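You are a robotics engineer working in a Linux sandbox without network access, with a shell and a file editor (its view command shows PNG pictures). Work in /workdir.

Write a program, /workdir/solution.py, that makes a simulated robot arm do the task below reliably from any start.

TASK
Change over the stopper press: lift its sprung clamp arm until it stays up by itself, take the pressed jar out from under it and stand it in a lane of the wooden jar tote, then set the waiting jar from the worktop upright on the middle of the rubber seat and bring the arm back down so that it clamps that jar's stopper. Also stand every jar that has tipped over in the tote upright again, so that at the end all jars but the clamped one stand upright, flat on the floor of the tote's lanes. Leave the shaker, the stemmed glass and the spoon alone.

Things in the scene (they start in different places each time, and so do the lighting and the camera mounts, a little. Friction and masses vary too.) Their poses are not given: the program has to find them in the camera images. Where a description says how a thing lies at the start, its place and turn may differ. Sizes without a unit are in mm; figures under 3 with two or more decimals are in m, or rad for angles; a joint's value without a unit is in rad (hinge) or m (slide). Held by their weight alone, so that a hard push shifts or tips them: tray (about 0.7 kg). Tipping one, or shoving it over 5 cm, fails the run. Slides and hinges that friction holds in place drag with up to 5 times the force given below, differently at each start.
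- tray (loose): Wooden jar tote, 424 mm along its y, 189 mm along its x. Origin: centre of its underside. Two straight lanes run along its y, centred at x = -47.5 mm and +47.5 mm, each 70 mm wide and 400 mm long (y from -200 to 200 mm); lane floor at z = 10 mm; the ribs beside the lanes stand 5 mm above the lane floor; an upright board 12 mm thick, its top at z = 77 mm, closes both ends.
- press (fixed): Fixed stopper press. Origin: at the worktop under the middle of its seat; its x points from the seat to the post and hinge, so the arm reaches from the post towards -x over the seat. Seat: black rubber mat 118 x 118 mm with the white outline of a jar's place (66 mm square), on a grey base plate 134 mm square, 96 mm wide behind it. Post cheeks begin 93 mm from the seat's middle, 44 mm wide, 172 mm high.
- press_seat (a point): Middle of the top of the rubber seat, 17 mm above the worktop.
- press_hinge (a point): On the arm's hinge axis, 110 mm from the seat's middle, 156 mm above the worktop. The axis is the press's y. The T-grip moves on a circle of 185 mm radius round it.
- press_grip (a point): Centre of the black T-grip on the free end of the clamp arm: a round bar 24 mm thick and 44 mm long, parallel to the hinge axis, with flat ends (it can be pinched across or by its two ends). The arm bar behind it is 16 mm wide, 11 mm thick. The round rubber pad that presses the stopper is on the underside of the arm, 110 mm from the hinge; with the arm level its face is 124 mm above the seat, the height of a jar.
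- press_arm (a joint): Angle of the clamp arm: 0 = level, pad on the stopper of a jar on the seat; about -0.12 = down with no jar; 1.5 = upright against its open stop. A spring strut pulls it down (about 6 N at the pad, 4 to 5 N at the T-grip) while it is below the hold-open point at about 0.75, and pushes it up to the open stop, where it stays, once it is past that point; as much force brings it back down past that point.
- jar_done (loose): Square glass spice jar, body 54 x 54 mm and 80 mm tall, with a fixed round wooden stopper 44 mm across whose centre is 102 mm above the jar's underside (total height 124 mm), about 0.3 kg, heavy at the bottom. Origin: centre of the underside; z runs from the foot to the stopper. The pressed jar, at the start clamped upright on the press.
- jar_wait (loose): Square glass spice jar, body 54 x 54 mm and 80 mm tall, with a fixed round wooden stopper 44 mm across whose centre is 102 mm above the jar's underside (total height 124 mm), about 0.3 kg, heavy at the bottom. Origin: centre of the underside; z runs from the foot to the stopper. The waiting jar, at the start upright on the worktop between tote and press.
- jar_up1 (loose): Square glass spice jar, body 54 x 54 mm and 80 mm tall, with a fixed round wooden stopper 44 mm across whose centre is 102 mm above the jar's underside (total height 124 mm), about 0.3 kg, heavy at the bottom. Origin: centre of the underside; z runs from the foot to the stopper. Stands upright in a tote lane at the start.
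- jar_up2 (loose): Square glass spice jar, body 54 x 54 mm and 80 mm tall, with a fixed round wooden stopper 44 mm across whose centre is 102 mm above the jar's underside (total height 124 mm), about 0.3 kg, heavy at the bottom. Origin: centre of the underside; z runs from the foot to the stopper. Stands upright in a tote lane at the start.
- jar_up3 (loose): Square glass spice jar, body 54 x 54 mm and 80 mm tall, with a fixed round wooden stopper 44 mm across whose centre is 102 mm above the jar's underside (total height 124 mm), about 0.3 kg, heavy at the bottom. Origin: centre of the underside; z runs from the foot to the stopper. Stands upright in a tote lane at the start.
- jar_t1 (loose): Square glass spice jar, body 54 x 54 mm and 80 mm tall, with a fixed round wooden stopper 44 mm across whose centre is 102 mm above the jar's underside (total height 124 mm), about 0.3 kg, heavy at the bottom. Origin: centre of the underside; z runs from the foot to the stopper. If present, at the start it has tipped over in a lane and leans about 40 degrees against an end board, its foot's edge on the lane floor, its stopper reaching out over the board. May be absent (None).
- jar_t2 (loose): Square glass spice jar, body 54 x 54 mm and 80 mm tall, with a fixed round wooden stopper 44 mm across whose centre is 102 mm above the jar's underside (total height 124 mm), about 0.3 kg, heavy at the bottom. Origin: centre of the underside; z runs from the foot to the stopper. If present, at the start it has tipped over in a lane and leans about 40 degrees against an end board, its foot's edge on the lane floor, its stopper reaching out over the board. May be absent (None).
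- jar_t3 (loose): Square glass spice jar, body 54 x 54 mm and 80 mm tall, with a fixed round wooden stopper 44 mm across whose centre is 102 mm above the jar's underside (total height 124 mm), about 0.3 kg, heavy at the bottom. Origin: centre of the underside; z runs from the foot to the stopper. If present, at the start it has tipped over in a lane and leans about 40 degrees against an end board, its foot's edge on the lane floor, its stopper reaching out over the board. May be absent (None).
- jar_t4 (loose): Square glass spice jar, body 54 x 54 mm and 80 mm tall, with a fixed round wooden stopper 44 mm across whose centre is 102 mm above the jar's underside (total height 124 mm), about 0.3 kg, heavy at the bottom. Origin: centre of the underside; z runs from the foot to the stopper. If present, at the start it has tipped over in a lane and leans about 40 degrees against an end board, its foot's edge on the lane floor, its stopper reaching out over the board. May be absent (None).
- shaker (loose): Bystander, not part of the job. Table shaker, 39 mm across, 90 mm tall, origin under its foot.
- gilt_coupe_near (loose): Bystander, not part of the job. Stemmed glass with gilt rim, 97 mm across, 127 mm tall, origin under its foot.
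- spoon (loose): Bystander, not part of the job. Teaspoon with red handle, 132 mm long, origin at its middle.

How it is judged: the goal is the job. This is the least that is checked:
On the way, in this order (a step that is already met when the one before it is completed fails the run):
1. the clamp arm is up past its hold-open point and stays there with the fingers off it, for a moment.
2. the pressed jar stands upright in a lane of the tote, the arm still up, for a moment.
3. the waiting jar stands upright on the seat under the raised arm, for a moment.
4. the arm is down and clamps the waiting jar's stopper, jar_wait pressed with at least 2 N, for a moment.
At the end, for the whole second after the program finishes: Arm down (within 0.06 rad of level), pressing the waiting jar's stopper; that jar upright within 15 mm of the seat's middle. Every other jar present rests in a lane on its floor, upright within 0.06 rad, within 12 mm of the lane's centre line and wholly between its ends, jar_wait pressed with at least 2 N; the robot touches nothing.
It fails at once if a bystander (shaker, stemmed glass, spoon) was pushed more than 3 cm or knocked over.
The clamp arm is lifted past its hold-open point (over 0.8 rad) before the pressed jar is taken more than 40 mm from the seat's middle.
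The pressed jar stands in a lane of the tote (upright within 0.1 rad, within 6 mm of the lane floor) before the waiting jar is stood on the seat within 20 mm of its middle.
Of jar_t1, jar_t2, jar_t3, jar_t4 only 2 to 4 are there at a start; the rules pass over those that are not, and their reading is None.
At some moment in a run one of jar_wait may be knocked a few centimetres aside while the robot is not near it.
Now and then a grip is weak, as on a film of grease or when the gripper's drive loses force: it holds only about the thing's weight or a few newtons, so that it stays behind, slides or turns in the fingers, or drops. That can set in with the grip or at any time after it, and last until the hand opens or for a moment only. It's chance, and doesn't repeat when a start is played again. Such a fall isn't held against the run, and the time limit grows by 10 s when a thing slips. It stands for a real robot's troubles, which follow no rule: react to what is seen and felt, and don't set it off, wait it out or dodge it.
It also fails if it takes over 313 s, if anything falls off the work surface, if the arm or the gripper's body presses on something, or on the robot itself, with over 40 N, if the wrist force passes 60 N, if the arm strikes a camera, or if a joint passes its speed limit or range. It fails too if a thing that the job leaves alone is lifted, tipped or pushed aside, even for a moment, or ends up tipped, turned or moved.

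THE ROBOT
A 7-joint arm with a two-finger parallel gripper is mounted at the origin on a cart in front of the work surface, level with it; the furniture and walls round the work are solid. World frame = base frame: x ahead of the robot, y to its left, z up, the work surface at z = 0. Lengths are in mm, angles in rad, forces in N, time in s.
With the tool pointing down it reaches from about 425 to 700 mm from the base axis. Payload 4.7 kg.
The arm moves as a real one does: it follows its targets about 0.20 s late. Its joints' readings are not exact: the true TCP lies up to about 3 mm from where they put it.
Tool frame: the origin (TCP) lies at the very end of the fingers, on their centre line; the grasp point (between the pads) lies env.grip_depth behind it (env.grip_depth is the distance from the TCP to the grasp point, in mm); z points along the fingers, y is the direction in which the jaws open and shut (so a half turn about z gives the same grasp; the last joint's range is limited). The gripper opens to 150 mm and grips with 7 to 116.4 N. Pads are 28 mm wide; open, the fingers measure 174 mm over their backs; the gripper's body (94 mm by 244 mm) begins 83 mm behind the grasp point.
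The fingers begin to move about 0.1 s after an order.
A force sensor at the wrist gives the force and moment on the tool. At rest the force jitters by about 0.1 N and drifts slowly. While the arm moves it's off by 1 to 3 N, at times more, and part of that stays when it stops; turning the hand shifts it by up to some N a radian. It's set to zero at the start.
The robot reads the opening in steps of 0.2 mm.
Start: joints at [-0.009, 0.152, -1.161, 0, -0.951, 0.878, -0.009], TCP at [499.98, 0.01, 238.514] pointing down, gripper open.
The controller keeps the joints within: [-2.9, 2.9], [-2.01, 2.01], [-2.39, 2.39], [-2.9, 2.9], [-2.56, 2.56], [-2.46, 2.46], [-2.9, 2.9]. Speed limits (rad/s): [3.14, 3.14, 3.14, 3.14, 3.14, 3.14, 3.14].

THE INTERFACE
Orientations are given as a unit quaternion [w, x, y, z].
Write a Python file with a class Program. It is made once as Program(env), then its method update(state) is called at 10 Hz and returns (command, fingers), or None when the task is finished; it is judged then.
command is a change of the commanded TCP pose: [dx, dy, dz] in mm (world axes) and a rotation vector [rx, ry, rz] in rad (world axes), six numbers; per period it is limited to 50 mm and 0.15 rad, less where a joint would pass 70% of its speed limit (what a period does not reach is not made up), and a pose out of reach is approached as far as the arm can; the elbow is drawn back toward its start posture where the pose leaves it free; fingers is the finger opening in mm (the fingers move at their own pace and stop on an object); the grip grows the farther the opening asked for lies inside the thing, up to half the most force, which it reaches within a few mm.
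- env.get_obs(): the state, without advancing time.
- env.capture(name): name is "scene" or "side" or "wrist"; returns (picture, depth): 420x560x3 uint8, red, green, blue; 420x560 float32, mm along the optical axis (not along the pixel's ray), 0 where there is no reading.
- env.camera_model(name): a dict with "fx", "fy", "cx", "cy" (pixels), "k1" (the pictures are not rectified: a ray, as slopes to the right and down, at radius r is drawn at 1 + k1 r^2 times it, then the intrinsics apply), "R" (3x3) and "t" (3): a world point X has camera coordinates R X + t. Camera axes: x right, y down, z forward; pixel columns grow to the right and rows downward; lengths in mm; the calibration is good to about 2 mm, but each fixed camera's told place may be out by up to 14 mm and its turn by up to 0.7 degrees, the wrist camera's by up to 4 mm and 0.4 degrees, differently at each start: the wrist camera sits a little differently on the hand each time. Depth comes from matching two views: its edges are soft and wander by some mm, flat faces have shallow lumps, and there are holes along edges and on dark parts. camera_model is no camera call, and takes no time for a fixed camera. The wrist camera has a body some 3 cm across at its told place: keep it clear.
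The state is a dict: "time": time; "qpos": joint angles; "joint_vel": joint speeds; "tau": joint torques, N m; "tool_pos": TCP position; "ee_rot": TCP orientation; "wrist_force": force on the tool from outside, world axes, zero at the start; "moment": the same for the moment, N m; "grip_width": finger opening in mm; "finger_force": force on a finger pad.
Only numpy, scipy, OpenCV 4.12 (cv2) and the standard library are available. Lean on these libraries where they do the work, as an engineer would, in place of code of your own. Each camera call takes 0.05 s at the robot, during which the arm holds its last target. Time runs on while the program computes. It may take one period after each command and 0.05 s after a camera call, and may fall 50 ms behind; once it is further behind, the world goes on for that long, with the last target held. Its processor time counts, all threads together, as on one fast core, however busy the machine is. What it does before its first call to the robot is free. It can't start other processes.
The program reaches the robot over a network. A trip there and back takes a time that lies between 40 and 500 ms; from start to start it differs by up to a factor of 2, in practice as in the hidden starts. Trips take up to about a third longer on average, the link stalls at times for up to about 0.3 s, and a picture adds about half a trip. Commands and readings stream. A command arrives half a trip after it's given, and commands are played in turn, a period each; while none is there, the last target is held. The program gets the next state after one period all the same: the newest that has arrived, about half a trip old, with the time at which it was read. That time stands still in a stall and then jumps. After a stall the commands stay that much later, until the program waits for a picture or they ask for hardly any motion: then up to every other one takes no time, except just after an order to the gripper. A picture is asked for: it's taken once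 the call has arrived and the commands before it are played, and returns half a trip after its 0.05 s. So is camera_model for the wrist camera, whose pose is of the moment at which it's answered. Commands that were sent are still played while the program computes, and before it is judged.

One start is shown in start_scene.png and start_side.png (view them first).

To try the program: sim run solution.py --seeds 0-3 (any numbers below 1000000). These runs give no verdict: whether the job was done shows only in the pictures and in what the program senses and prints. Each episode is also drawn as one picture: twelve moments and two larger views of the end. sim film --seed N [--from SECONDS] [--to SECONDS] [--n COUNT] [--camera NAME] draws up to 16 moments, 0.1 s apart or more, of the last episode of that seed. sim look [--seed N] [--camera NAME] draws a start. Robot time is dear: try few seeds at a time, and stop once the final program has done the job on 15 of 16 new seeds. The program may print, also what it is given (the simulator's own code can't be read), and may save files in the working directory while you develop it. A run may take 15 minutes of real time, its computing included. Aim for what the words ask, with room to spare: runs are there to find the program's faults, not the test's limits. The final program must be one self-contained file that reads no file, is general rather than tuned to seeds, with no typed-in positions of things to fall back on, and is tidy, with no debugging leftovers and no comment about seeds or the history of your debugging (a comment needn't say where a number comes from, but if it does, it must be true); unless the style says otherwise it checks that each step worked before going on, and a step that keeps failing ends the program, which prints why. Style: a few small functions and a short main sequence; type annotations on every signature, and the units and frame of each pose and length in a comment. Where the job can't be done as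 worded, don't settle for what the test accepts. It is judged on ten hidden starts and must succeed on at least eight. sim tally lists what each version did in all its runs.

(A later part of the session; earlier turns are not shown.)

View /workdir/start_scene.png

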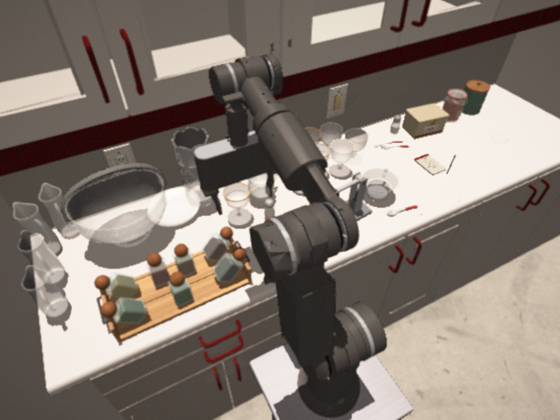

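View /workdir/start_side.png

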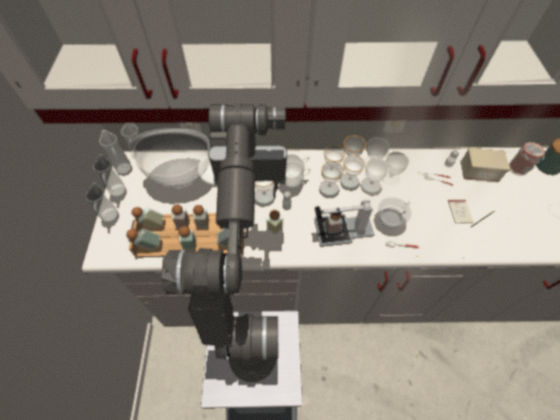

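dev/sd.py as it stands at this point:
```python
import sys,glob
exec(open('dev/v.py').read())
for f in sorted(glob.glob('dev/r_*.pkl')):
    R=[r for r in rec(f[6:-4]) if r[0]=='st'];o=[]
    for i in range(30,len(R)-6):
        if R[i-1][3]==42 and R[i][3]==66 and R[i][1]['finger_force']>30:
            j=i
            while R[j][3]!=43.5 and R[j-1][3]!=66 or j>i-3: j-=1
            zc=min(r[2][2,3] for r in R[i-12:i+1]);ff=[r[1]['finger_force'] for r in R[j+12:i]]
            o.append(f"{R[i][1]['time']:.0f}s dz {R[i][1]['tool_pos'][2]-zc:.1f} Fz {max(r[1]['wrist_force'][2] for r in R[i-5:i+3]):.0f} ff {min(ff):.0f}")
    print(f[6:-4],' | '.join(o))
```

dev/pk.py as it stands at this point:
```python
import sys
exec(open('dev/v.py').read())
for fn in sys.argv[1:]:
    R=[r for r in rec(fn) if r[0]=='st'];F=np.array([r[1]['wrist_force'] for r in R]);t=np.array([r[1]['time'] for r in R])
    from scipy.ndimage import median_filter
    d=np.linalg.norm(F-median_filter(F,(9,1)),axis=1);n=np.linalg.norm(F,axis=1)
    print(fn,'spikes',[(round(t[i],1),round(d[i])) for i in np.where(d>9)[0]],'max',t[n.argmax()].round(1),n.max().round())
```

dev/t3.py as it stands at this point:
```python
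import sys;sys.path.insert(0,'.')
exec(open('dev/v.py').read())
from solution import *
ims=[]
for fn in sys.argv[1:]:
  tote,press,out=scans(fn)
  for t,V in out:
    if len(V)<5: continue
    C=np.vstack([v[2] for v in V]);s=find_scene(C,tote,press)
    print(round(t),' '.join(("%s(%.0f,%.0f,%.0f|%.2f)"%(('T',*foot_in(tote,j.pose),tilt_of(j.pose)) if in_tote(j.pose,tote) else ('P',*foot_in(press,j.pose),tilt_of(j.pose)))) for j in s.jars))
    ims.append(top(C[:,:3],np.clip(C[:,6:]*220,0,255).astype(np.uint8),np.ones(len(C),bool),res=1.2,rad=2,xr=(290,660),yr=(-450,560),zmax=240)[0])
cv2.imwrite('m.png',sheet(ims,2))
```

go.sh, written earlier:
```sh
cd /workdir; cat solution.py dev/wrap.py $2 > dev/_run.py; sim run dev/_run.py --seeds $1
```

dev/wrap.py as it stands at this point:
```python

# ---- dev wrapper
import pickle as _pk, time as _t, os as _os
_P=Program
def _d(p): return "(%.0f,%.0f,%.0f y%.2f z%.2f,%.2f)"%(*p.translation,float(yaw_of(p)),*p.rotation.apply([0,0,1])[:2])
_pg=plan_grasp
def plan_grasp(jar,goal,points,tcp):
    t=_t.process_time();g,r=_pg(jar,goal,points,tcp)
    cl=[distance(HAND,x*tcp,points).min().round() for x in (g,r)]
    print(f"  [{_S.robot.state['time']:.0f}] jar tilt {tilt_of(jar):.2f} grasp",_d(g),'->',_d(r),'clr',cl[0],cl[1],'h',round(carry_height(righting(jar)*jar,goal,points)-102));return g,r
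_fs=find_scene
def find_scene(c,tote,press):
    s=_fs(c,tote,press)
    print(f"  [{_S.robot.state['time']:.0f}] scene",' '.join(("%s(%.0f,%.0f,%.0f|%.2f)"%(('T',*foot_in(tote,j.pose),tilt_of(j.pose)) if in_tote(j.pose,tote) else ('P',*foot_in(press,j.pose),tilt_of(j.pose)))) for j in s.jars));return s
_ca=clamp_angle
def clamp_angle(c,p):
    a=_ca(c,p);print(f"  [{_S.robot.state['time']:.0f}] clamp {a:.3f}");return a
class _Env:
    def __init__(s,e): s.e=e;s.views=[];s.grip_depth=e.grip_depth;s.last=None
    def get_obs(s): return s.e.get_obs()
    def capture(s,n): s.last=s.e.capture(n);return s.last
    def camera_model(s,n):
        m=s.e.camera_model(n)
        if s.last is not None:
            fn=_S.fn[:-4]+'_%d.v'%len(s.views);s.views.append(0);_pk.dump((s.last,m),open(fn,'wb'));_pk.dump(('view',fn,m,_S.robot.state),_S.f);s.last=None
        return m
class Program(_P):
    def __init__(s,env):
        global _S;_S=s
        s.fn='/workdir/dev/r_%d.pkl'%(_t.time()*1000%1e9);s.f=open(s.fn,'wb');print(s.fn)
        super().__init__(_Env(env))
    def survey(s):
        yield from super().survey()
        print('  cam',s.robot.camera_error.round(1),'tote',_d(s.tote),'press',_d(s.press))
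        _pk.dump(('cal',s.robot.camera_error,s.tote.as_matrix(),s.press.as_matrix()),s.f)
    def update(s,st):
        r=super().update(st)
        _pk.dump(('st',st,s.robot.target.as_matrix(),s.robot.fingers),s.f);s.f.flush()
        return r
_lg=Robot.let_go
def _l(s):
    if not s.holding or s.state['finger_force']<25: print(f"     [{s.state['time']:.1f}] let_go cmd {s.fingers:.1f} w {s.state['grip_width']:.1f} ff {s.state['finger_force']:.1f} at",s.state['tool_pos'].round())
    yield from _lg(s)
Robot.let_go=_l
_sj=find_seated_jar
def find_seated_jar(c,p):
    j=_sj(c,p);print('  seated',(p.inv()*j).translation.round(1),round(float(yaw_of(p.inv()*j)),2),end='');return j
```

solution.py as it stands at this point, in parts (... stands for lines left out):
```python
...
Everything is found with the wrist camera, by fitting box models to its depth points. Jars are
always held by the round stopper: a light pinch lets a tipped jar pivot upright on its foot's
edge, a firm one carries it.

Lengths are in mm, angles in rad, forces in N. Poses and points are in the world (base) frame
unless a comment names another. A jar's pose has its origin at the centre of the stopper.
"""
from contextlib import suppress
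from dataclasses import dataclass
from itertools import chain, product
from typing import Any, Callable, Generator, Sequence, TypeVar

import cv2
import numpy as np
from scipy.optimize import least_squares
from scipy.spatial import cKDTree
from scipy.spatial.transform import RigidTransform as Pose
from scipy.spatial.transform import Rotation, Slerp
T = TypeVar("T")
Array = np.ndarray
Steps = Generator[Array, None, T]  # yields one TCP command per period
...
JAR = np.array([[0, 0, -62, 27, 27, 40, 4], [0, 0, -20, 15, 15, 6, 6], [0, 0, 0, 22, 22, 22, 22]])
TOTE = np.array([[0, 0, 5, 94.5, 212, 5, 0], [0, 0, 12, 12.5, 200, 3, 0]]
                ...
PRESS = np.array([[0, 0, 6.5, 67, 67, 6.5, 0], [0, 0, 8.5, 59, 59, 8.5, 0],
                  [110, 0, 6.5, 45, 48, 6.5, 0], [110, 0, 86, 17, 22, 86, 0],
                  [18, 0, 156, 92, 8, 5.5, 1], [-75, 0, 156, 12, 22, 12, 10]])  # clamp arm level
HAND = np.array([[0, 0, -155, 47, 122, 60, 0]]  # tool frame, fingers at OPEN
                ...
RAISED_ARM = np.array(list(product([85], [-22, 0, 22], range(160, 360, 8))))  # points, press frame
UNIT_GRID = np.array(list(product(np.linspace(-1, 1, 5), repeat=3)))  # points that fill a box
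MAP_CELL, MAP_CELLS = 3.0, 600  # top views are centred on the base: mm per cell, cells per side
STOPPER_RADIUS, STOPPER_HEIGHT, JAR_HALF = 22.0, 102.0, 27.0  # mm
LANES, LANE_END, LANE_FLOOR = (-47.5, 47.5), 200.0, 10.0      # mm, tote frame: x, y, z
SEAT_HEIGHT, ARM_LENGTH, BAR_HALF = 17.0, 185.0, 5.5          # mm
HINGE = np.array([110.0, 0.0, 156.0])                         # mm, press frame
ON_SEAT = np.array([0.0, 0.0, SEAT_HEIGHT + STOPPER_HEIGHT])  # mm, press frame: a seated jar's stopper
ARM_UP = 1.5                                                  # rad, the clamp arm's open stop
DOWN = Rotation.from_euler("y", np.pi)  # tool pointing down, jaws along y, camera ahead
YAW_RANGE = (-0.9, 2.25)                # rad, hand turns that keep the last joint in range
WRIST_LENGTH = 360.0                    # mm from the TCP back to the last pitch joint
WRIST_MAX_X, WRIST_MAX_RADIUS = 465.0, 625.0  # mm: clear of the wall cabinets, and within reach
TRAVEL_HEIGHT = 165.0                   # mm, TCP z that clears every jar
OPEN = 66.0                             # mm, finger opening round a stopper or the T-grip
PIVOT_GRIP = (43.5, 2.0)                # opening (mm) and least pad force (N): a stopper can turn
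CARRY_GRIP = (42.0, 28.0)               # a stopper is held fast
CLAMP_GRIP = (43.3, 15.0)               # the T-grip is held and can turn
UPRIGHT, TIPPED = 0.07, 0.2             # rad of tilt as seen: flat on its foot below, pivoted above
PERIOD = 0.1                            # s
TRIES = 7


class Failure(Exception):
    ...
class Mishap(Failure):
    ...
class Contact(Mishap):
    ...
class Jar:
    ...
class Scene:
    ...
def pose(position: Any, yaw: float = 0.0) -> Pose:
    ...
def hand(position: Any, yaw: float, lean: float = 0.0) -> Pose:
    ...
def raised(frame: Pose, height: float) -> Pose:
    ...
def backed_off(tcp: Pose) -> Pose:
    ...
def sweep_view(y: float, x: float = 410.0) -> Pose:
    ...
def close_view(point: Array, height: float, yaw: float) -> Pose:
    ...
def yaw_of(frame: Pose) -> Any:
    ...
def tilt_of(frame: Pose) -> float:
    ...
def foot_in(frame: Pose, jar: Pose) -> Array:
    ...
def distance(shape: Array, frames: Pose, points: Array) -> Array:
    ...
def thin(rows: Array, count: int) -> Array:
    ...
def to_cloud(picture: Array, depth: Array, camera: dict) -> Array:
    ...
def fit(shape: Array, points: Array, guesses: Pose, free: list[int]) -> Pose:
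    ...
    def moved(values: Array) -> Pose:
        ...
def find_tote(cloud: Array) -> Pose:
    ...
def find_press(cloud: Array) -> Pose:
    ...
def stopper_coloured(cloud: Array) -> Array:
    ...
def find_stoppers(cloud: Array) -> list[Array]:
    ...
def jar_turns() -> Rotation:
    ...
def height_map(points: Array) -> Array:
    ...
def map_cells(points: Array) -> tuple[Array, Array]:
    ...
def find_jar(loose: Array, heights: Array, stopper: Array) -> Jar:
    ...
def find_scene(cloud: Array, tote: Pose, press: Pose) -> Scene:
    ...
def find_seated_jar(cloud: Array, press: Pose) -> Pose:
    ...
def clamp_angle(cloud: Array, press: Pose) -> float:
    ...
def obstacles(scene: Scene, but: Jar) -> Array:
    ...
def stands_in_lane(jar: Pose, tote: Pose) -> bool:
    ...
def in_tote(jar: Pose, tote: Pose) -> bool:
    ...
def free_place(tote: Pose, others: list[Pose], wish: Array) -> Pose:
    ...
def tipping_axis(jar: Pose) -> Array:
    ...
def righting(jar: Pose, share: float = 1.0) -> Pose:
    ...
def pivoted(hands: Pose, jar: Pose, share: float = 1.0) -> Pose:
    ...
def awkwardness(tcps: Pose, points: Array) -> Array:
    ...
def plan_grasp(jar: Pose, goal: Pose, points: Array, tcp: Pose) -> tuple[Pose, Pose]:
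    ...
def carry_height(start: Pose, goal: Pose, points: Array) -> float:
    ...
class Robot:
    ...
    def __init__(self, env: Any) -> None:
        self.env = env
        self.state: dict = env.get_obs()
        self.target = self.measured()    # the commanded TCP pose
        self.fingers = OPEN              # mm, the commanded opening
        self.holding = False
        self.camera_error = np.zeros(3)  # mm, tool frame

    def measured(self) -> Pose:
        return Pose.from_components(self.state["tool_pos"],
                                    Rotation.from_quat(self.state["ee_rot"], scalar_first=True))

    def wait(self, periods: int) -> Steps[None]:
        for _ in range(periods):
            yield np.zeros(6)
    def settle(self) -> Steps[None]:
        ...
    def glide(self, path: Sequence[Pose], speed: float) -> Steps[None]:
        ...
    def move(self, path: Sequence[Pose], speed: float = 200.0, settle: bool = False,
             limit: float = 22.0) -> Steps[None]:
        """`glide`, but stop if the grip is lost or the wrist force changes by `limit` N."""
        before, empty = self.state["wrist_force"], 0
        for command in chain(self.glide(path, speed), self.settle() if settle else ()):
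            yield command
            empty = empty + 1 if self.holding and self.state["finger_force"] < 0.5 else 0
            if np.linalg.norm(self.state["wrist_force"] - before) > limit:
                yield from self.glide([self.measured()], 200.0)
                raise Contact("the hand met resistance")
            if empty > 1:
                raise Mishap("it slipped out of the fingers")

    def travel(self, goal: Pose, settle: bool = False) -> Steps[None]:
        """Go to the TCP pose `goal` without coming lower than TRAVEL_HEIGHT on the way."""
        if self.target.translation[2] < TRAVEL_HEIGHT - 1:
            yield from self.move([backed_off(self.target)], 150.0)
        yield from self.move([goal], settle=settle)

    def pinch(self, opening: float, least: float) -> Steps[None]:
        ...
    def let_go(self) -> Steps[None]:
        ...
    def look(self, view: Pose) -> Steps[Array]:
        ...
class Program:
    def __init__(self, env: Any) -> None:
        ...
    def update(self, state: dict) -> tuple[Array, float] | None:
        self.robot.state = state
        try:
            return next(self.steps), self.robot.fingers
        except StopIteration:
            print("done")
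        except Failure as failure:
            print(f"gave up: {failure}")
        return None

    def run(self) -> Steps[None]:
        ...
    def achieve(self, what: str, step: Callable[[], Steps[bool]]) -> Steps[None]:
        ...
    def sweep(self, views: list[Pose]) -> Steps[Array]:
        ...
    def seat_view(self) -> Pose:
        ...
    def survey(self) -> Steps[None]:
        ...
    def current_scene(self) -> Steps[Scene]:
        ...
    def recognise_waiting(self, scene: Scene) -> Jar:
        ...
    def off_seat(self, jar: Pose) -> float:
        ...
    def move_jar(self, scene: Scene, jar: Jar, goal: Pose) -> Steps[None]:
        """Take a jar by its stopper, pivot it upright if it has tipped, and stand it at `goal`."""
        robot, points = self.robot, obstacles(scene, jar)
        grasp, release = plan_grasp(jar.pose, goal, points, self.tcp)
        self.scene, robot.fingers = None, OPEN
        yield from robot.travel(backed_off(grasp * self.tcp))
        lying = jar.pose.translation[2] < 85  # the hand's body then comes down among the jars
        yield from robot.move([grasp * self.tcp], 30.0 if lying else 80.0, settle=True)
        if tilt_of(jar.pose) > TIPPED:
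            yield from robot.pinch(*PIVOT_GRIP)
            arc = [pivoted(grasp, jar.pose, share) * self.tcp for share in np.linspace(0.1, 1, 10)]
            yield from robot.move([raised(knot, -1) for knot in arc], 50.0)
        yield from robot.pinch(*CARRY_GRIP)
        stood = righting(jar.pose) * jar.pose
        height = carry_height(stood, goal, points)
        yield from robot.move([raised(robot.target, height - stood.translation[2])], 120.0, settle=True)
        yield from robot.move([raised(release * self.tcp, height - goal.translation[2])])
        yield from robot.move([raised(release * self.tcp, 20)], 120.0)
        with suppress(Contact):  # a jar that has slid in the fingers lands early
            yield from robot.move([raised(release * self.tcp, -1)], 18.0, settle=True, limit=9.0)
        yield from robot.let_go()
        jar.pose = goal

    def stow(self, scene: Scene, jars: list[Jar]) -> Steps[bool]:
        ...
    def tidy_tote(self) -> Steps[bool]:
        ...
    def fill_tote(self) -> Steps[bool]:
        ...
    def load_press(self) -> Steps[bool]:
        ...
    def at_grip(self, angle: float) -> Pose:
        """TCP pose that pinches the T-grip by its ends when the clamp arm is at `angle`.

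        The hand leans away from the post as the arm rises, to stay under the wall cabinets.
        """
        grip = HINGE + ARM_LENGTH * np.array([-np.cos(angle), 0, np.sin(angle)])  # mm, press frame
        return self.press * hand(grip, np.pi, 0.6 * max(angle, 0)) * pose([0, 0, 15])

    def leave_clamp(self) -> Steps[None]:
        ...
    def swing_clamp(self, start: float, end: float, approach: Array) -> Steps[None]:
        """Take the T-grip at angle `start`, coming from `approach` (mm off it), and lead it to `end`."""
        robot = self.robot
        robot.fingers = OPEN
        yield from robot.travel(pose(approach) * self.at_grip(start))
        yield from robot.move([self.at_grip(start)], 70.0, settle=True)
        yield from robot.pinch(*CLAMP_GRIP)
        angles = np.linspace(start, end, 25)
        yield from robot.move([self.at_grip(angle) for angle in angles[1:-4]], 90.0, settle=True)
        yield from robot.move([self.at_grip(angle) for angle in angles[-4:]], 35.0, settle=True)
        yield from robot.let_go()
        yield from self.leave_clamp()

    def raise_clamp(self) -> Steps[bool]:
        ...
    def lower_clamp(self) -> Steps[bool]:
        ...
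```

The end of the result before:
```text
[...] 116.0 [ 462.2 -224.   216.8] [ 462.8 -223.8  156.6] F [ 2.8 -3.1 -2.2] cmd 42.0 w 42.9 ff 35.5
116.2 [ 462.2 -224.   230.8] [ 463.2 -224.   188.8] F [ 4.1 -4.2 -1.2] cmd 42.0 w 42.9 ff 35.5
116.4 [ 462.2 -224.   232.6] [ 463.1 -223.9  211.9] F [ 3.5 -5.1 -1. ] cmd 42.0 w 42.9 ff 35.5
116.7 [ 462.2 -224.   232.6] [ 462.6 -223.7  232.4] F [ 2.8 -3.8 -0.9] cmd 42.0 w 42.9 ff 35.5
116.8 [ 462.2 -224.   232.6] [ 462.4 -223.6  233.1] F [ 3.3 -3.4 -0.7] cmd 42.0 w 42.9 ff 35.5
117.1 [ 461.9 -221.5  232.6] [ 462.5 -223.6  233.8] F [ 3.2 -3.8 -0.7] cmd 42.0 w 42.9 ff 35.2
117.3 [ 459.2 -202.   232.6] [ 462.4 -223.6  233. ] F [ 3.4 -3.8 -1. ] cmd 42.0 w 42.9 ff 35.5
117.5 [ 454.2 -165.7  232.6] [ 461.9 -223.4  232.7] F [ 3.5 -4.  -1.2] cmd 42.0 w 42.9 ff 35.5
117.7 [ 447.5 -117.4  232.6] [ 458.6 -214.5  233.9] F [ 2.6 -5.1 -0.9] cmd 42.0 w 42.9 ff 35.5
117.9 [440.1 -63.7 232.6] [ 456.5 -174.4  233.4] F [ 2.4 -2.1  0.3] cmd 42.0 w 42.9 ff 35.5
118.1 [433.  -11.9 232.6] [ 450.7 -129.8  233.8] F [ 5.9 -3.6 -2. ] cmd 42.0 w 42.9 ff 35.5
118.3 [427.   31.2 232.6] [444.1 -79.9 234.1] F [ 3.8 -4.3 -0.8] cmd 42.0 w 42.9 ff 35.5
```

```bash
cd /workdir; python3 - <<'E'
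s=open('solution.py').read()
def rep(a,b):
    global s
    assert s.count(a)==1,(a,s.count(a));s=s.replace(a,b)
a=s.index('        before, empty = self.state["wrist_force"], 0');b=s.index('    def travel(')
s=s[:a]+'''        before = self.felt("wrist_force")
        for command in chain(self.glide(path, speed), self.settle() if settle else ()):
            yield command
            if np.linalg.norm(self.felt("wrist_force") - before) > limit:
                yield from self.glide([self.measured()], 200.0)
                raise Contact("the hand met resistance")
            if self.holding and self.felt("finger_force") < 0.5:
                raise Mishap("it slipped out of the fingers")

'''+s[b:]
rep('''        self.state: dict = env.get_obs()
''','''        self.state: dict = env.get_obs()
        self.recent = deque([self.state], maxlen=3)
''')
rep('''    def measured(self) -> Pose:
''','''    def read(self, state: dict) -> None:
        if state["time"] > self.state["time"]:
            self.recent.append(state)
        self.state = state

    def felt(self, name: str) -> Array:
        """A force (N) without the one-period jolts that a stall of the link causes."""
        return np.median([state[name] for state in self.recent], axis=0)

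    def measured(self) -> Pose:
        """The TCP pose as the joints read it."""
''')
rep("self.robot.state = state","self.robot.read(state)")
rep("from contextlib","from collections import deque\nfrom contextlib")
rep('''            yield from robot.move([raised(release * self.tcp, -1)], 18.0, settle=True, limit=9.0)
''','''            for gap in (7.0, 3.0, -0.5):
                yield from robot.move([raised(release * self.tcp, gap)], 20.0, settle=True, limit=8.0)
''')
rep("0.6 * max(angle, 0)","np.clip(0.95 * angle, 0, 1.15)")
rep("angles[1:-4]], 90.0, settle=True)","angles[1:-4]], 70.0, settle=True, limit=30.0)")
rep("CLAMP_GRIP = (43.3, 15.0) ","CLAMP_GRIP = (43.5, 10.0) ")
rep("limit: float = 22.0","limit: float = 20.0")
open('solution.py','w').write(s)
w=open('dev/wrap.py').read()
w=w.replace("s.state['finger_force']<25","s.state['finger_force']<15")
open('dev/wrap.py','w').write(w)
E
cat > dev/inj.py <<'E'

# ---- fault injection: opens the fingers a little at a chosen moment
_Q=Program
class Program(_Q):
    n=0;done=set();off=0
    def update(s,st):
        r=super().update(st)
        if r is None: return r
        rb=s.robot;p=rb.target.translation;mode=MODES[int(round(s.tote.translation[1]))%len(MODES)] if s.jar_count else None
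        if not rb.holding: s.off=0
        elif mode:
            q=s.press.inv().apply(p);ty=s.tote.inv().apply(p)[1]
            stage='wait' if s.scene is None and getattr(s,'loading',0) else ''
            trig={'up':rb.fingers==CLAMP_GRIP[0] and q[2]>310 and 'x' not in s.done and not stage,
                  'low':rb.fingers==CLAMP_GRIP[0] and q[2]>230 and not stage,
                  'down':rb.fingers==CLAMP_GRIP[0] and stage and q[2]<300,
                  'board':rb.fingers==42 and p[2]>170 and -230<ty<-190,
                  'onwait':rb.fingers==42 and p[2]>170 and not stage and abs(p[1]-s.waiting.pose.translation[1])<25,
                  'plate':rb.fingers==42 and stage and -95<q[0]<-55}
            for k in mode:
                if trig[k] and k not in s.done and not s.off: s.done.add(k);s.off=1;print('INJECT',k,round(st['time'],1))
        if s.off==1 or s.off==2 or s.off==3: s.off+=1;return r[0],48
        return r
    def load_press(s):
        s.loading=1
        return (yield from super().load_press())
E
rm dev/r_*; sh dev/go.sh 14,17 2>&1 | cut -c1-220 | grep -v 'drawn\|scene\|jar tilt'; python3 dev/sd.py; python3 dev/pk.py $(ls dev/r_*.pkl | cut -c7-15)
```

```text
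seed 14: ran (163.77 s, 1.52 s of it while the program computed)
  peaks (forces smoothed over 0.04 s; joint_speed as a share of its limit): {'wrist_N': 18.23, 'joint_speed': 0.51}
  printed:
    /workdir/dev/r_217493452.pkl
      cam [ 2.7  0.1 -4.1] tote (463,226,1 y0.08 z0.00,0.00) press (498,-253,-1 y-1.40 z0.00,0.00)
      [18] clamp -0.003
      [32] clamp 1.500
         [126.2] let_go cmd 42.0 w 42.9 ff 26.0 at [ 430. -162.   90.]
      [147] clamp 1.500
      seated [  0.6   0.5 119. ] -0.02  [162] clamp -0.004
      seated [ -0.5   0.5 119. ] 0.02done
seed 17: ran (155.96 s, 1.34 s of it while the program computed)
  peaks (forces smoothed over 0.04 s; joint_speed as a share of its limit): {'wrist_N': 18.16, 'joint_speed': 0.49}
  printed:
    /workdir/dev/r_217493403.pkl
      cam [-1.2  1.4 -3.6] tote (474,166,0 y-0.02 z0.00,0.00) press (450,-256,0 y-1.46 z0.00,0.00)
      [19] clamp -0.001
      [34] clamp 1.500
      [139] clamp 1.500
      seated [  0.5   2.9 119. ] 0.02  [154] clamp -0.001
      seated [  0.9   2.2 119. ] -0.03done
2 run
217493403 48s dz 0.2 Fz -0 ff 36 | 60s dz 0.3 Fz -0 ff 35 | 74s dz 0.3 Fz 0 ff 36 | 99s dz 0.5 Fz 4 ff 36 | 124s dz 0.4 Fz 3 ff 36
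217493452 47s dz 0.4 Fz -0 ff 36 | 59s dz 0.4 Fz 0 ff 36 | 72s dz 0.7 Fz 3 ff 36 | 84s dz 0.3 Fz 2 ff 36 | 108s dz 0.2 Fz -1 ff 36 | 133s dz 0.5 Fz 5 ff 36
217493403 spikes [] max 145.1 19.0
217493452 spikes [(np.float64(16.3), 21)] max 16.3 21.0
```

```bash
cd /workdir; rm dev/r_*; cat > dev/goi.sh <<'E'
cd /workdir; (cat solution.py dev/wrap.py dev/inj.py; echo "MODES=[$2]") > dev/_inj$1.py; sim run dev/_inj$1.py --seeds $1 > dev/o$1.txt 2>&1
E
sh dev/goi.sh 1 "('up','board')"; sh dev/goi.sh 3 "('onwait','down')"; sh dev/goi.sh 4 "('low','plate','onwait')"; cat dev/o1.txt dev/o3.txt dev/o4.txt | cut -c1-220
```

```text
seed 1: ran (222.38 s, 2.44 s of it while the program computed)
  peaks (forces smoothed over 0.04 s; joint_speed as a share of its limit): {'wrist_N': 19.49, 'joint_speed': 0.55}
  printed:
    /workdir/dev/r_217697844.pkl
      [15] scene T(50,-124,29|0.83) P(-239,55,-0|0.01) T(50,-43,9|0.01) T(-46,-123,30|0.84) T(53,43,9|0.02) T(-51,-1,10|0.02) T(49,121,28|0.82) T(-52,125,27|0.73)
      cam [ 3.   3.5 -0.2] tote (477,282,1 y0.09 z0.00,0.00) press (419,-272,0 y-1.53 z0.00,0.00)
      [19] clamp 0.001
    INJECT up 25.6
    raise the clamp arm: it slipped out of the fingers
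         [25.9] let_go cmd 43.5 w 48.0 ff 0.0 at [ 419. -307.  311.]
      [30] clamp 1.500
      [43] scene T(49,-125,29|0.83) T(-42,-124,30|0.82) T(51,-43,9|0.02) T(53,42,9|0.02) P(2,-6,18|0.03) T(-50,-2,10|0.00) P(-204,22,1|0.04) T(-47,124,27|0.73) T(48,120,28|0.82) P(-237,54,-1|0.02)
    stand the tipped jars up: 10 jars are in sight instead of 9
         [42.6] let_go cmd 4.0 w 3.9 ff 0.0 at [ 467. -286.  223.]
      [56] scene T(49,-125,29|0.82) T(51,-44,9|0.02) T(-43,-124,30|0.82) T(53,41,9|0.02) P(1,-5,17|0.03) P(-198,22,0|0.02) T(-51,-3,10|0.02) T(49,120,28|0.82) T(-48,125,27|0.72)
      [56] jar tilt 0.72 grasp (413,469,104 y1.64 z-0.00,0.00) -> (415,431,112 y1.65 z-0.00,0.00) clr 14.0 23.0 h 30
      [71] jar tilt 0.82 grasp (506,481,98 y1.64 z0.18,0.22) -> (510,438,112 y1.51 z0.11,0.20) clr 2.0 21.0 h 30
      [84] jar tilt 0.82 grasp (451,79,99 y1.62 z0.01,-0.20) -> (437,202,112 y1.66 z0.02,-0.20) clr 9.0 26.0 h 30
      [98] jar tilt 0.82 grasp (543,88,98 y1.71 z0.22,-0.37) -> (536,169,112 y1.85 z0.17,-0.36) clr 1.0 27.0 h 30
      [123] scene T(48,-114,9|0.02) T(51,-42,9|0.01) T(53,42,9|0.01) T(-48,-78,10|0.02) P(-198,22,0|0.02) P(0,-6,17|0.02) T(-49,155,10|0.01) T(-52,-2,10|0.02) T(47,152,9|0.00)
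      [123] jar tilt 0.02 grasp (416,-271,120 y1.57 z0.00,0.00) -> (444,123,113 y1.60 z-0.00,0.00) clr 38.0 26.0 h 144
    INJECT board 129.6
    put the pressed jar in the tote: it slipped out of the fingers
         [130.0] let_go cmd 42.0 w 48.0 ff 0.0 at [436.  55. 234.]
      [143] scene T(47,-114,9|0.02) T(51,-42,9|0.01) T(-48,-78,10|0.01) T(53,43,9|0.02) T(-51,-2,9|0.01) P(-292,-8,28|1.58) T(-50,155,10|0.01) P(-179,34,0|0.02) T(46,153,9|0.01)
      [143] jar tilt 1.58 grasp (496,-12,27 y-0.35 z0.13,-0.25) -> (445,123,113 y1.47 z-0.02,0.20) clr 2.0 26.0 h 100
      [179] scene T(51,-41,9|0.02) T(48,-113,9|0.02) T(-49,-154,10|0.02) T(-47,-77,10|0.01) T(53,44,9|0.02) T(-50,157,10|0.01) P(-179,34,0|0.02) T(-51,-1,10|0.01) T(46,154,9|0.01)
      [181] jar tilt 0.02 grasp (444,-90,103 y1.31 z0.00,0.00) -> (419,-272,119 y1.66 z-0.00,0.00) clr 96.0 37.0 h 37
      [205] scene T(49,-114,9|0.01) T(51,-40,9|0.03) T(-47,-154,10|0.02) T(-48,-78,10|0.01) T(53,44,9|0.02) T(-51,-2,10|0.02) P(2,-4,17|0.03) T(-49,156,10|0.01) T(46,154,9|0.02)
      [206] clamp 1.500
      seated [  1.3   1.9 119. ] 0.02  [221] clamp 0.002
      seated [  2.    1.6 119. ] 0.01done
seed 1 drawn, picture: /workdir/pics/film_32_1.png
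1 run
seed 3: ran (175.21 s, 1.67 s of it while the program computed)
  peaks (forces smoothed over 0.04 s; joint_speed as a share of its limit): {'wrist_N': 14.27, 'joint_speed': 0.54}
  printed:
    /workdir/dev/r_217975061.pkl
      [16] scene T(46,-34,9|0.01) T(53,-127,26|0.76) T(52,40,8|0.02) T(-51,1,10|0.03) T(50,124,27|0.74) P(-134,2,-0|0.03) T(-51,124,27|0.74)
      cam [ 1.8  0.7 -1.6] tote (479,179,1 y0.02 z0.00,0.00) press (421,-239,1 y-1.64 z0.00,0.00)
      [19] clamp -0.001
      [34] clamp 1.500
      [34] jar tilt 0.74 grasp (426,371,104 y1.55 z0.00,0.00) -> (429,332,113 y1.56 z-0.00,0.00) clr 13.0 24.0 h 31
      [49] jar tilt 0.74 grasp (523,372,103 y1.63 z0.20,0.01) -> (524,334,113 y1.47 z0.15,-0.00) clr 6.0 20.0 h 31
      [61] jar tilt 0.76 grasp (534,-17,102 y1.65 z0.20,-0.38) -> (528,72,113 y1.78 z0.15,-0.37) clr 5.0 33.0 h 31
      [87] scene T(49,-105,9|0.02) T(46,-33,9|0.01) T(52,43,9|0.02) T(-50,4,10|0.02) P(-125,-45,-0|0.02) P(4,-7,16|0.03) T(48,155,9|0.01) T(-49,155,10|0.03)
      [87] jar tilt 0.03 grasp (417,-241,119 y1.57 z0.00,0.00) -> (434,22,113 y1.62 z-0.00,0.00) clr 34.0 29.0 h 145
    INJECT onwait 93.8
    put the pressed jar in the tote: it slipped out of the fingers
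         [94.2] let_go cmd 42.0 w 47.5 ff 0.0 at [ 427. -126.  237.]
      [107] scene T(49,-104,9|0.02) T(46,-34,9|0.01) T(52,43,9|0.02) T(-49,4,10|0.02) P(-160,111,-2|0.00) P(-135,-51,0|0.01) T(49,156,9|0.02) T(-50,155,10|0.03)
      [107] jar tilt 0.00 grasp (542,-87,101 y0.75 z0.28,-0.00) -> (434,22,113 y1.06 z0.27,0.08) clr 14.0 33.0 h 100
      [131] scene T(50,-104,9|0.02) T(52,44,9|0.03) T(-49,-152,9|0.03) T(47,-33,9|0.01) T(-50,4,10|0.02) P(-136,-51,0|0.01) T(48,156,9|0.00) T(-50,155,10|0.03)
      [133] jar tilt 0.01 grasp (380,-100,103 y0.79 z0.00,0.00) -> (421,-239,120 y1.60 z-0.00,0.00) clr 46.0 36.0 h 38
      [156] scene T(50,-104,9|0.02) T(-49,-152,9|0.02) T(46,-34,9|0.01) T(52,43,9|0.02) T(-49,4,10|0.03) T(48,156,9|0.01) P(1,-4,16|0.02) T(-50,155,10|0.03)
      [158] clamp 1.500
      seated [  0.6   1.1 119. ] 0.06  [173] clamp -0.001
      seated [  3.5  -5.  119. ] 0.08done
seed 3 drawn, picture: /workdir/pics/film_33_3.png
1 run
seed 4: ran (249.21 s, 4.26 s of it while the program computed)
  peaks (forces smoothed over 0.04 s; joint_speed as a share of its limit): {'wrist_N': 13.48, 'joint_speed': 0.49}
  printed:
    /workdir/dev/r_218198880.pkl
      [15] scene T(49,-35,9|0.00) T(52,-125,27|0.75) P(-219,39,-0|0.02) T(48,40,8|0.01) T(-46,6,10|0.02) T(51,125,26|0.74)
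      cam [1.  0.8 2.1] tote (471,204,1 y-0.07 z0.00,0.00) press (409,-283,0 y-1.63 z0.00,0.00)
      [18] clamp -0.003
    INJECT low 23.8
      [33] clamp 1.500
      [33] jar tilt 0.74 grasp (534,393,102 y1.45 z0.21,0.37) -> (529,354,113 y1.34 z0.16,0.37) clr 6.0 35.0 h 31
      [48] jar tilt 0.75 grasp (503,6,102 y1.43 z0.20,-0.03) -> (510,93,113 y1.60 z0.15,-0.01) clr 5.0 34.0 h 31
      [72] scene T(47,-100,9|0.01) T(50,-33,9|0.01) T(-47,6,9|0.03) T(49,40,8|0.00) P(-216,41,-0|0.02) P(2,-1,17|0.01) T(47,155,8|0.01)
      [72] jar tilt 0.01 grasp (408,-285,119 y1.57 z0.00,0.00) -> (411,54,113 y1.54 z0.00,0.00) clr 34.0 30.0 h 144
    INJECT onwait 78.8
    put the pressed jar in the tote: it slipped out of the fingers
         [79.2] let_go cmd 42.0 w 48.0 ff 0.0 at [412. -72. 237.]
      [91] scene T(50,-34,9|0.01) T(47,-101,9|0.01) T(-46,6,9|0.02) P(-217,39,-1|0.01) T(50,40,8|0.01) T(48,154,8|0.01)
      [107] scene T(48,-101,9|0.01) T(51,-34,9|0.02) T(50,41,9|0.01) P(-216,39,-0|0.02) T(-45,6,9|0.01) T(48,154,8|0.01)
    put the pressed jar in the tote: 6 jars are in sight instead of 7
         [106.6] let_go cmd 4.0 w 3.9 ff 0.0 at [ 371. -193.  256.]
      [119] scene T(47,-101,9|0.01) T(50,-34,9|0.01) T(-47,5,9|0.03) P(-217,38,-0|0.01) T(50,39,8|0.01) T(48,154,8|0.01)
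      [135] scene T(48,-102,9|0.00) T(51,-34,9|0.02) T(50,40,8|0.01) P(-216,40,-0|0.02) T(-46,6,9|0.02) T(48,154,8|0.01)
    put the pressed jar in the tote: 6 jars are in sight instead of 7
         [135.3] let_go cmd 4.0 w 3.9 ff 0.0 at [ 372. -191.  255.]
      [148] scene T(47,-101,9|0.00) T(49,-33,9|0.02) T(-46,6,9|0.03) T(49,40,8|0.00) P(-217,38,-0|0.01) T(47,154,8|0.01)
      [163] scene T(48,-101,9|0.01) T(50,-33,9|0.01) T(49,41,9|0.01) P(-216,40,-0|0.02) T(-45,6,9|0.01) T(47,154,8|0.00)
    put the pressed jar in the tote: 6 jars are in sight instead of 7
         [163.2] let_go cmd 4.0 w 3.9 ff 0.0 at [ 371. -193.  255.]
      [175] scene T(47,-100,9|0.01) T(50,-34,9|0.01) T(-46,6,9|0.02) T(49,40,8|0.00) P(-217,39,-0|0.01) T(47,155,8|0.01)
      [191] scene T(48,-101,9|0.01) T(51,-34,9|0.01) T(49,40,9|0.01) P(-217,39,-0|0.01) T(-45,6,9|0.02) T(48,154,8|0.01)
    put the pressed jar in the tote: 6 jars are in sight instead of 7
         [190.8] let_go cmd 4.0 w 3.9 ff 0.0 at [ 371. -193.  256.]
      [203] scene T(47,-101,9|0.01) T(49,-34,9|0.01) P(-217,40,-0|0.02) T(48,40,8|0.01) T(-46,6,9|0.02) T(47,154,9|0.01)
      [218] scene T(47,-101,9|0.01) T(50,-34,9|0.01) T(48,41,8|0.01) P(-216,40,-0|0.02) T(47,154,8|0.01) T(-46,5,9|0.01)
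    put the pressed jar in the tote: 6 jars are in sight instead of 7
         [218.4] let_go cmd 4.0 w 3.9 ff 0.0 at [ 371. -193.  256.]
      [231] scene T(47,-101,9|0.01) T(50,-34,9|0.00) T(-46,6,9|0.02) T(49,40,9|0.00) P(-217,40,-0|0.02) T(47,154,8|0.01)
      [246] scene T(48,-101,9|0.01) T(51,-35,9|0.01) T(49,40,9|0.01) P(-216,40,-0|0.02) T(-46,6,9|0.02) T(48,154,8|0.01)
    put the pressed jar in the tote: 6 jars are in sight instead of 7
         [246.4] let_go cmd 4.0 w 3.9 ff 0.0 at [ 370. -194.  255.]
    gave up: cannot put the pressed jar in the tote: 6 jars are in sight instead of 7
seed 4 drawn, picture: /workdir/pics/film_34_4.png
1 run
```

```bash
cd /workdir; sim film --seed 4 --from 78.8 --to 80.5 --n 8 --camera side; sed -i "s/stage='wait' if s.scene is None and getattr(s,'loading',0) else ''/stage='wait' if getattr(s,'loading',0) else ''/; s/if s.off==1 or s.off==2 or s.off==3:/if 1<=s.off<=8:/" dev/inj.py; sh dev/goi.sh 2 "('low','down','plate')"; cut -c1-220 dev/o2.txt
```

View /workdir/pics/part_3_4.png

```text
picture: /workdir/pics/part_3_4.png
seed 2: stopped at 151.21 s: the force at the wrist passed 60 N (151.21 s, 1.59 s of it while the program computed)
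  peaks (forces smoothed over 0.04 s; joint_speed as a share of its limit): {'wrist_N': 60.8, 'joint_speed': 0.53}
  printed:
    /workdir/dev/r_218531552.pkl
      [16] scene P(-143,46,-0|0.01) T(50,-40,9|0.03) T(47,46,9|0.01) T(-47,3,10|0.02) T(-48,121,29|0.83) T(50,125,27|0.74)
      cam [3.8 0.6 1.9] tote (464,159,1 y-0.08 z0.00,0.00) press (447,-257,1 y-1.68 z0.00,0.00)
      [19] clamp 0.001
    INJECT low 24.9
    raise the clamp arm: it slipped out of the fingers
         [25.3] let_go cmd 43.5 w 47.5 ff 0.0 at [ 450. -218.  224.]
      [28] clamp 0.002
      [44] clamp 1.500
      [57] scene P(-120,89,-0|0.03) T(49,-37,10|0.02) T(49,48,9|0.02) T(-46,5,10|0.03) P(-1,3,17|0.02) T(50,127,27|0.74) T(-46,124,30|0.84)
      [57] jar tilt 0.74 grasp (528,348,103 y1.44 z0.22,0.37) -> (523,306,112 y1.32 z0.17,0.37) clr 8.0 24.0 h 30
      [72] jar tilt 0.84 grasp (429,359,98 y1.55 z0.00,0.00) -> (428,314,112 y1.52 z-0.00,0.00) clr 8.0 25.0 h 30
      [97] scene P(-119,89,-0|0.04) T(49,-36,10|0.02) T(49,48,9|0.03) T(-46,4,10|0.02) P(-2,3,17|0.01) T(50,152,9|0.02) T(-52,153,10|0.04)
      [97] jar tilt 0.01 grasp (450,-254,120 y1.57 z0.10,0.00) -> (498,-1,112 y1.64 z0.10,0.01) clr 38.0 33.0 h 99
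      [121] scene T(49,-156,10|0.02) P(-120,89,-0|0.04) T(49,-37,9|0.02) T(49,48,9|0.03) T(-47,5,10|0.03) T(49,152,9|0.02) T(-51,153,9|0.03)
      [123] jar tilt 0.04 grasp (547,-146,102 y2.13 z0.27,-0.07) -> (447,-257,120 y1.83 z0.24,-0.15) clr 13.0 42.0 h 38
    INJECT plate 128.8
    seat the waiting jar: it slipped out of the fingers
         [129.2] let_go cmd 42.0 w 47.5 ff 0.0 at [ 525. -178.  132.]
      [143] scene T(49,-157,10|0.02) T(49,-37,10|0.03) T(49,47,9|0.03) T(-47,4,10|0.03) P(-116,45,27|1.58) T(49,152,9|0.02) T(-51,153,9|0.02)
      [145] jar tilt 1.58 grasp (576,-74,27 y0.82 z0.07,0.21) -> (447,-257,120 y1.56 z0.02,0.20) clr -11.0 -3.0 h 38
seed 2 drawn, picture: /workdir/pics/film_35_2.png
1 run
```

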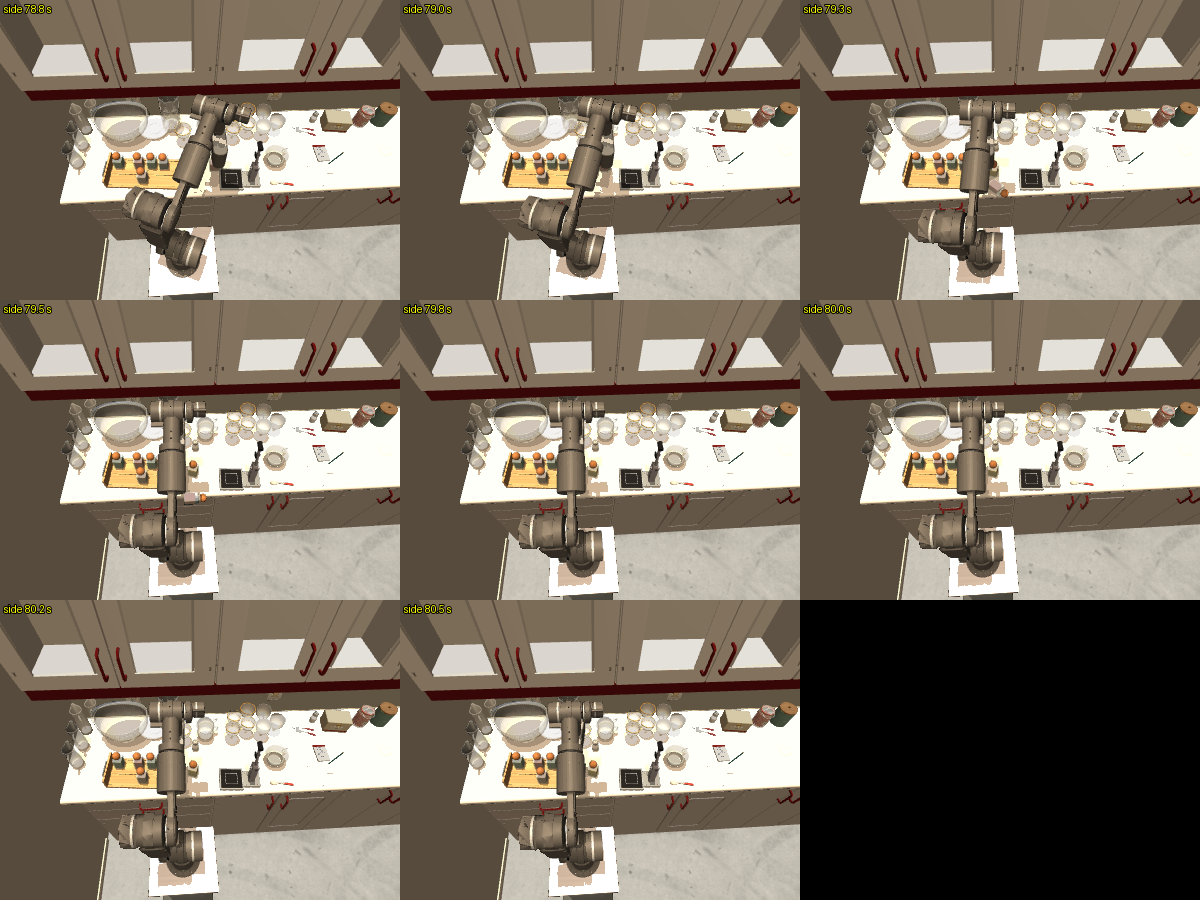

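```bash
cd /workdir; python3 dev/t3.py 218531552 >/dev/null; python3 -c "
exec(open('dev/v.py').read())
trace(218531552,147.5,152,2)"
```

View /workdir/pics/film_35_2.png

```text
147.6 [ 567.2 -103.4  162.9] [ 565.6 -111.   163.3] F [1.8 2.5 2.8] cmd 66.0 w 65.9 ff 0.0
147.8 [ 567.3 -102.8  160.3] [ 566.8 -105.6  164. ] F [0.2 1.4 2.7] cmd 66.0 w 65.9 ff 0.0
148.0 [ 567.6 -102.1  156.8] [ 566.9 -104.6  163.4] F [0.6 1.3 2.8] cmd 66.0 w 65.9 ff 0.0
148.2 [ 567.9 -101.1  152.3] [ 567.6 -104.5  163. ] F [0.8 1.3 2.6] cmd 66.0 w 65.9 ff 0.0
148.4 [568.2 -99.9 146.9] [ 568.5 -104.2  159.7] F [0.2 0.9 3.6] cmd 66.0 w 65.9 ff 0.0
148.6 [568.7 -98.6 140.8] [ 567.  -101.9  153.9] F [0.4 2.  3. ] cmd 66.0 w 65.9 ff 0.0
148.8 [569.1 -97.1 133.9] [ 567.8 -100.6  148.4] F [0.7 1.5 2.6] cmd 66.0 w 65.9 ff 0.0
148.9 [569.6 -95.5 126.4] [568.4 -99.4 143.2] F [0.8 1.3 2.6] cmd 66.0 w 65.9 ff 0.0
149.1 [570.2 -93.8 118.5] [568.8 -98.  137.2] F [0.5 2.  2.7] cmd 66.0 w 65.9 ff 0.0
149.3 [570.7 -91.9 110.1] [569.3 -96.2 128.9] F [0.8 1.4 1.9] cmd 66.0 w 65.9 ff 0.0
149.6 [571.3 -90.1 101.5] [569.9 -95.7 126. ] F [0.7 1.4 3.3] cmd 66.0 w 65.9 ff 0.0
149.7 [571.9 -88.2  92.7] [570.1 -94.4 120. ] F [-0.   1.9  3.7] cmd 66.0 w 65.9 ff 0.0
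150.0 [572.5 -86.2  83.8] [570.7 -92.4 110.9] F [0.9 1.  2.9] cmd 66.0 w 65.9 ff 0.0
150.2 [573.1 -84.3  75.1] [571.2 -90.7 103. ] F [0.7 1.8 2.5] cmd 66.0 w 65.9 ff 0.0
150.4 [573.7 -82.5  66.6] [571.8 -88.9  93.9] F [-0.1  2.1  3.2] cmd 66.0 w 65.9 ff 0.0
150.6 [574.2 -80.7  58.4] [572.3 -87.1  85.1] F [0.5 0.8 2.4] cmd 66.0 w 65.9 ff 0.0
150.7 [574.7 -79.   50.7] [572.7 -85.9  78.9] F [0.5 1.4 2.8] cmd 66.0 w 65.9 ff 0.0
151.0 [575.2 -77.5  43.5] [573.1 -84.7  71.6] F [-3.6 -2.  27.4] cmd 66.0 w 66.1 ff 12.6
```

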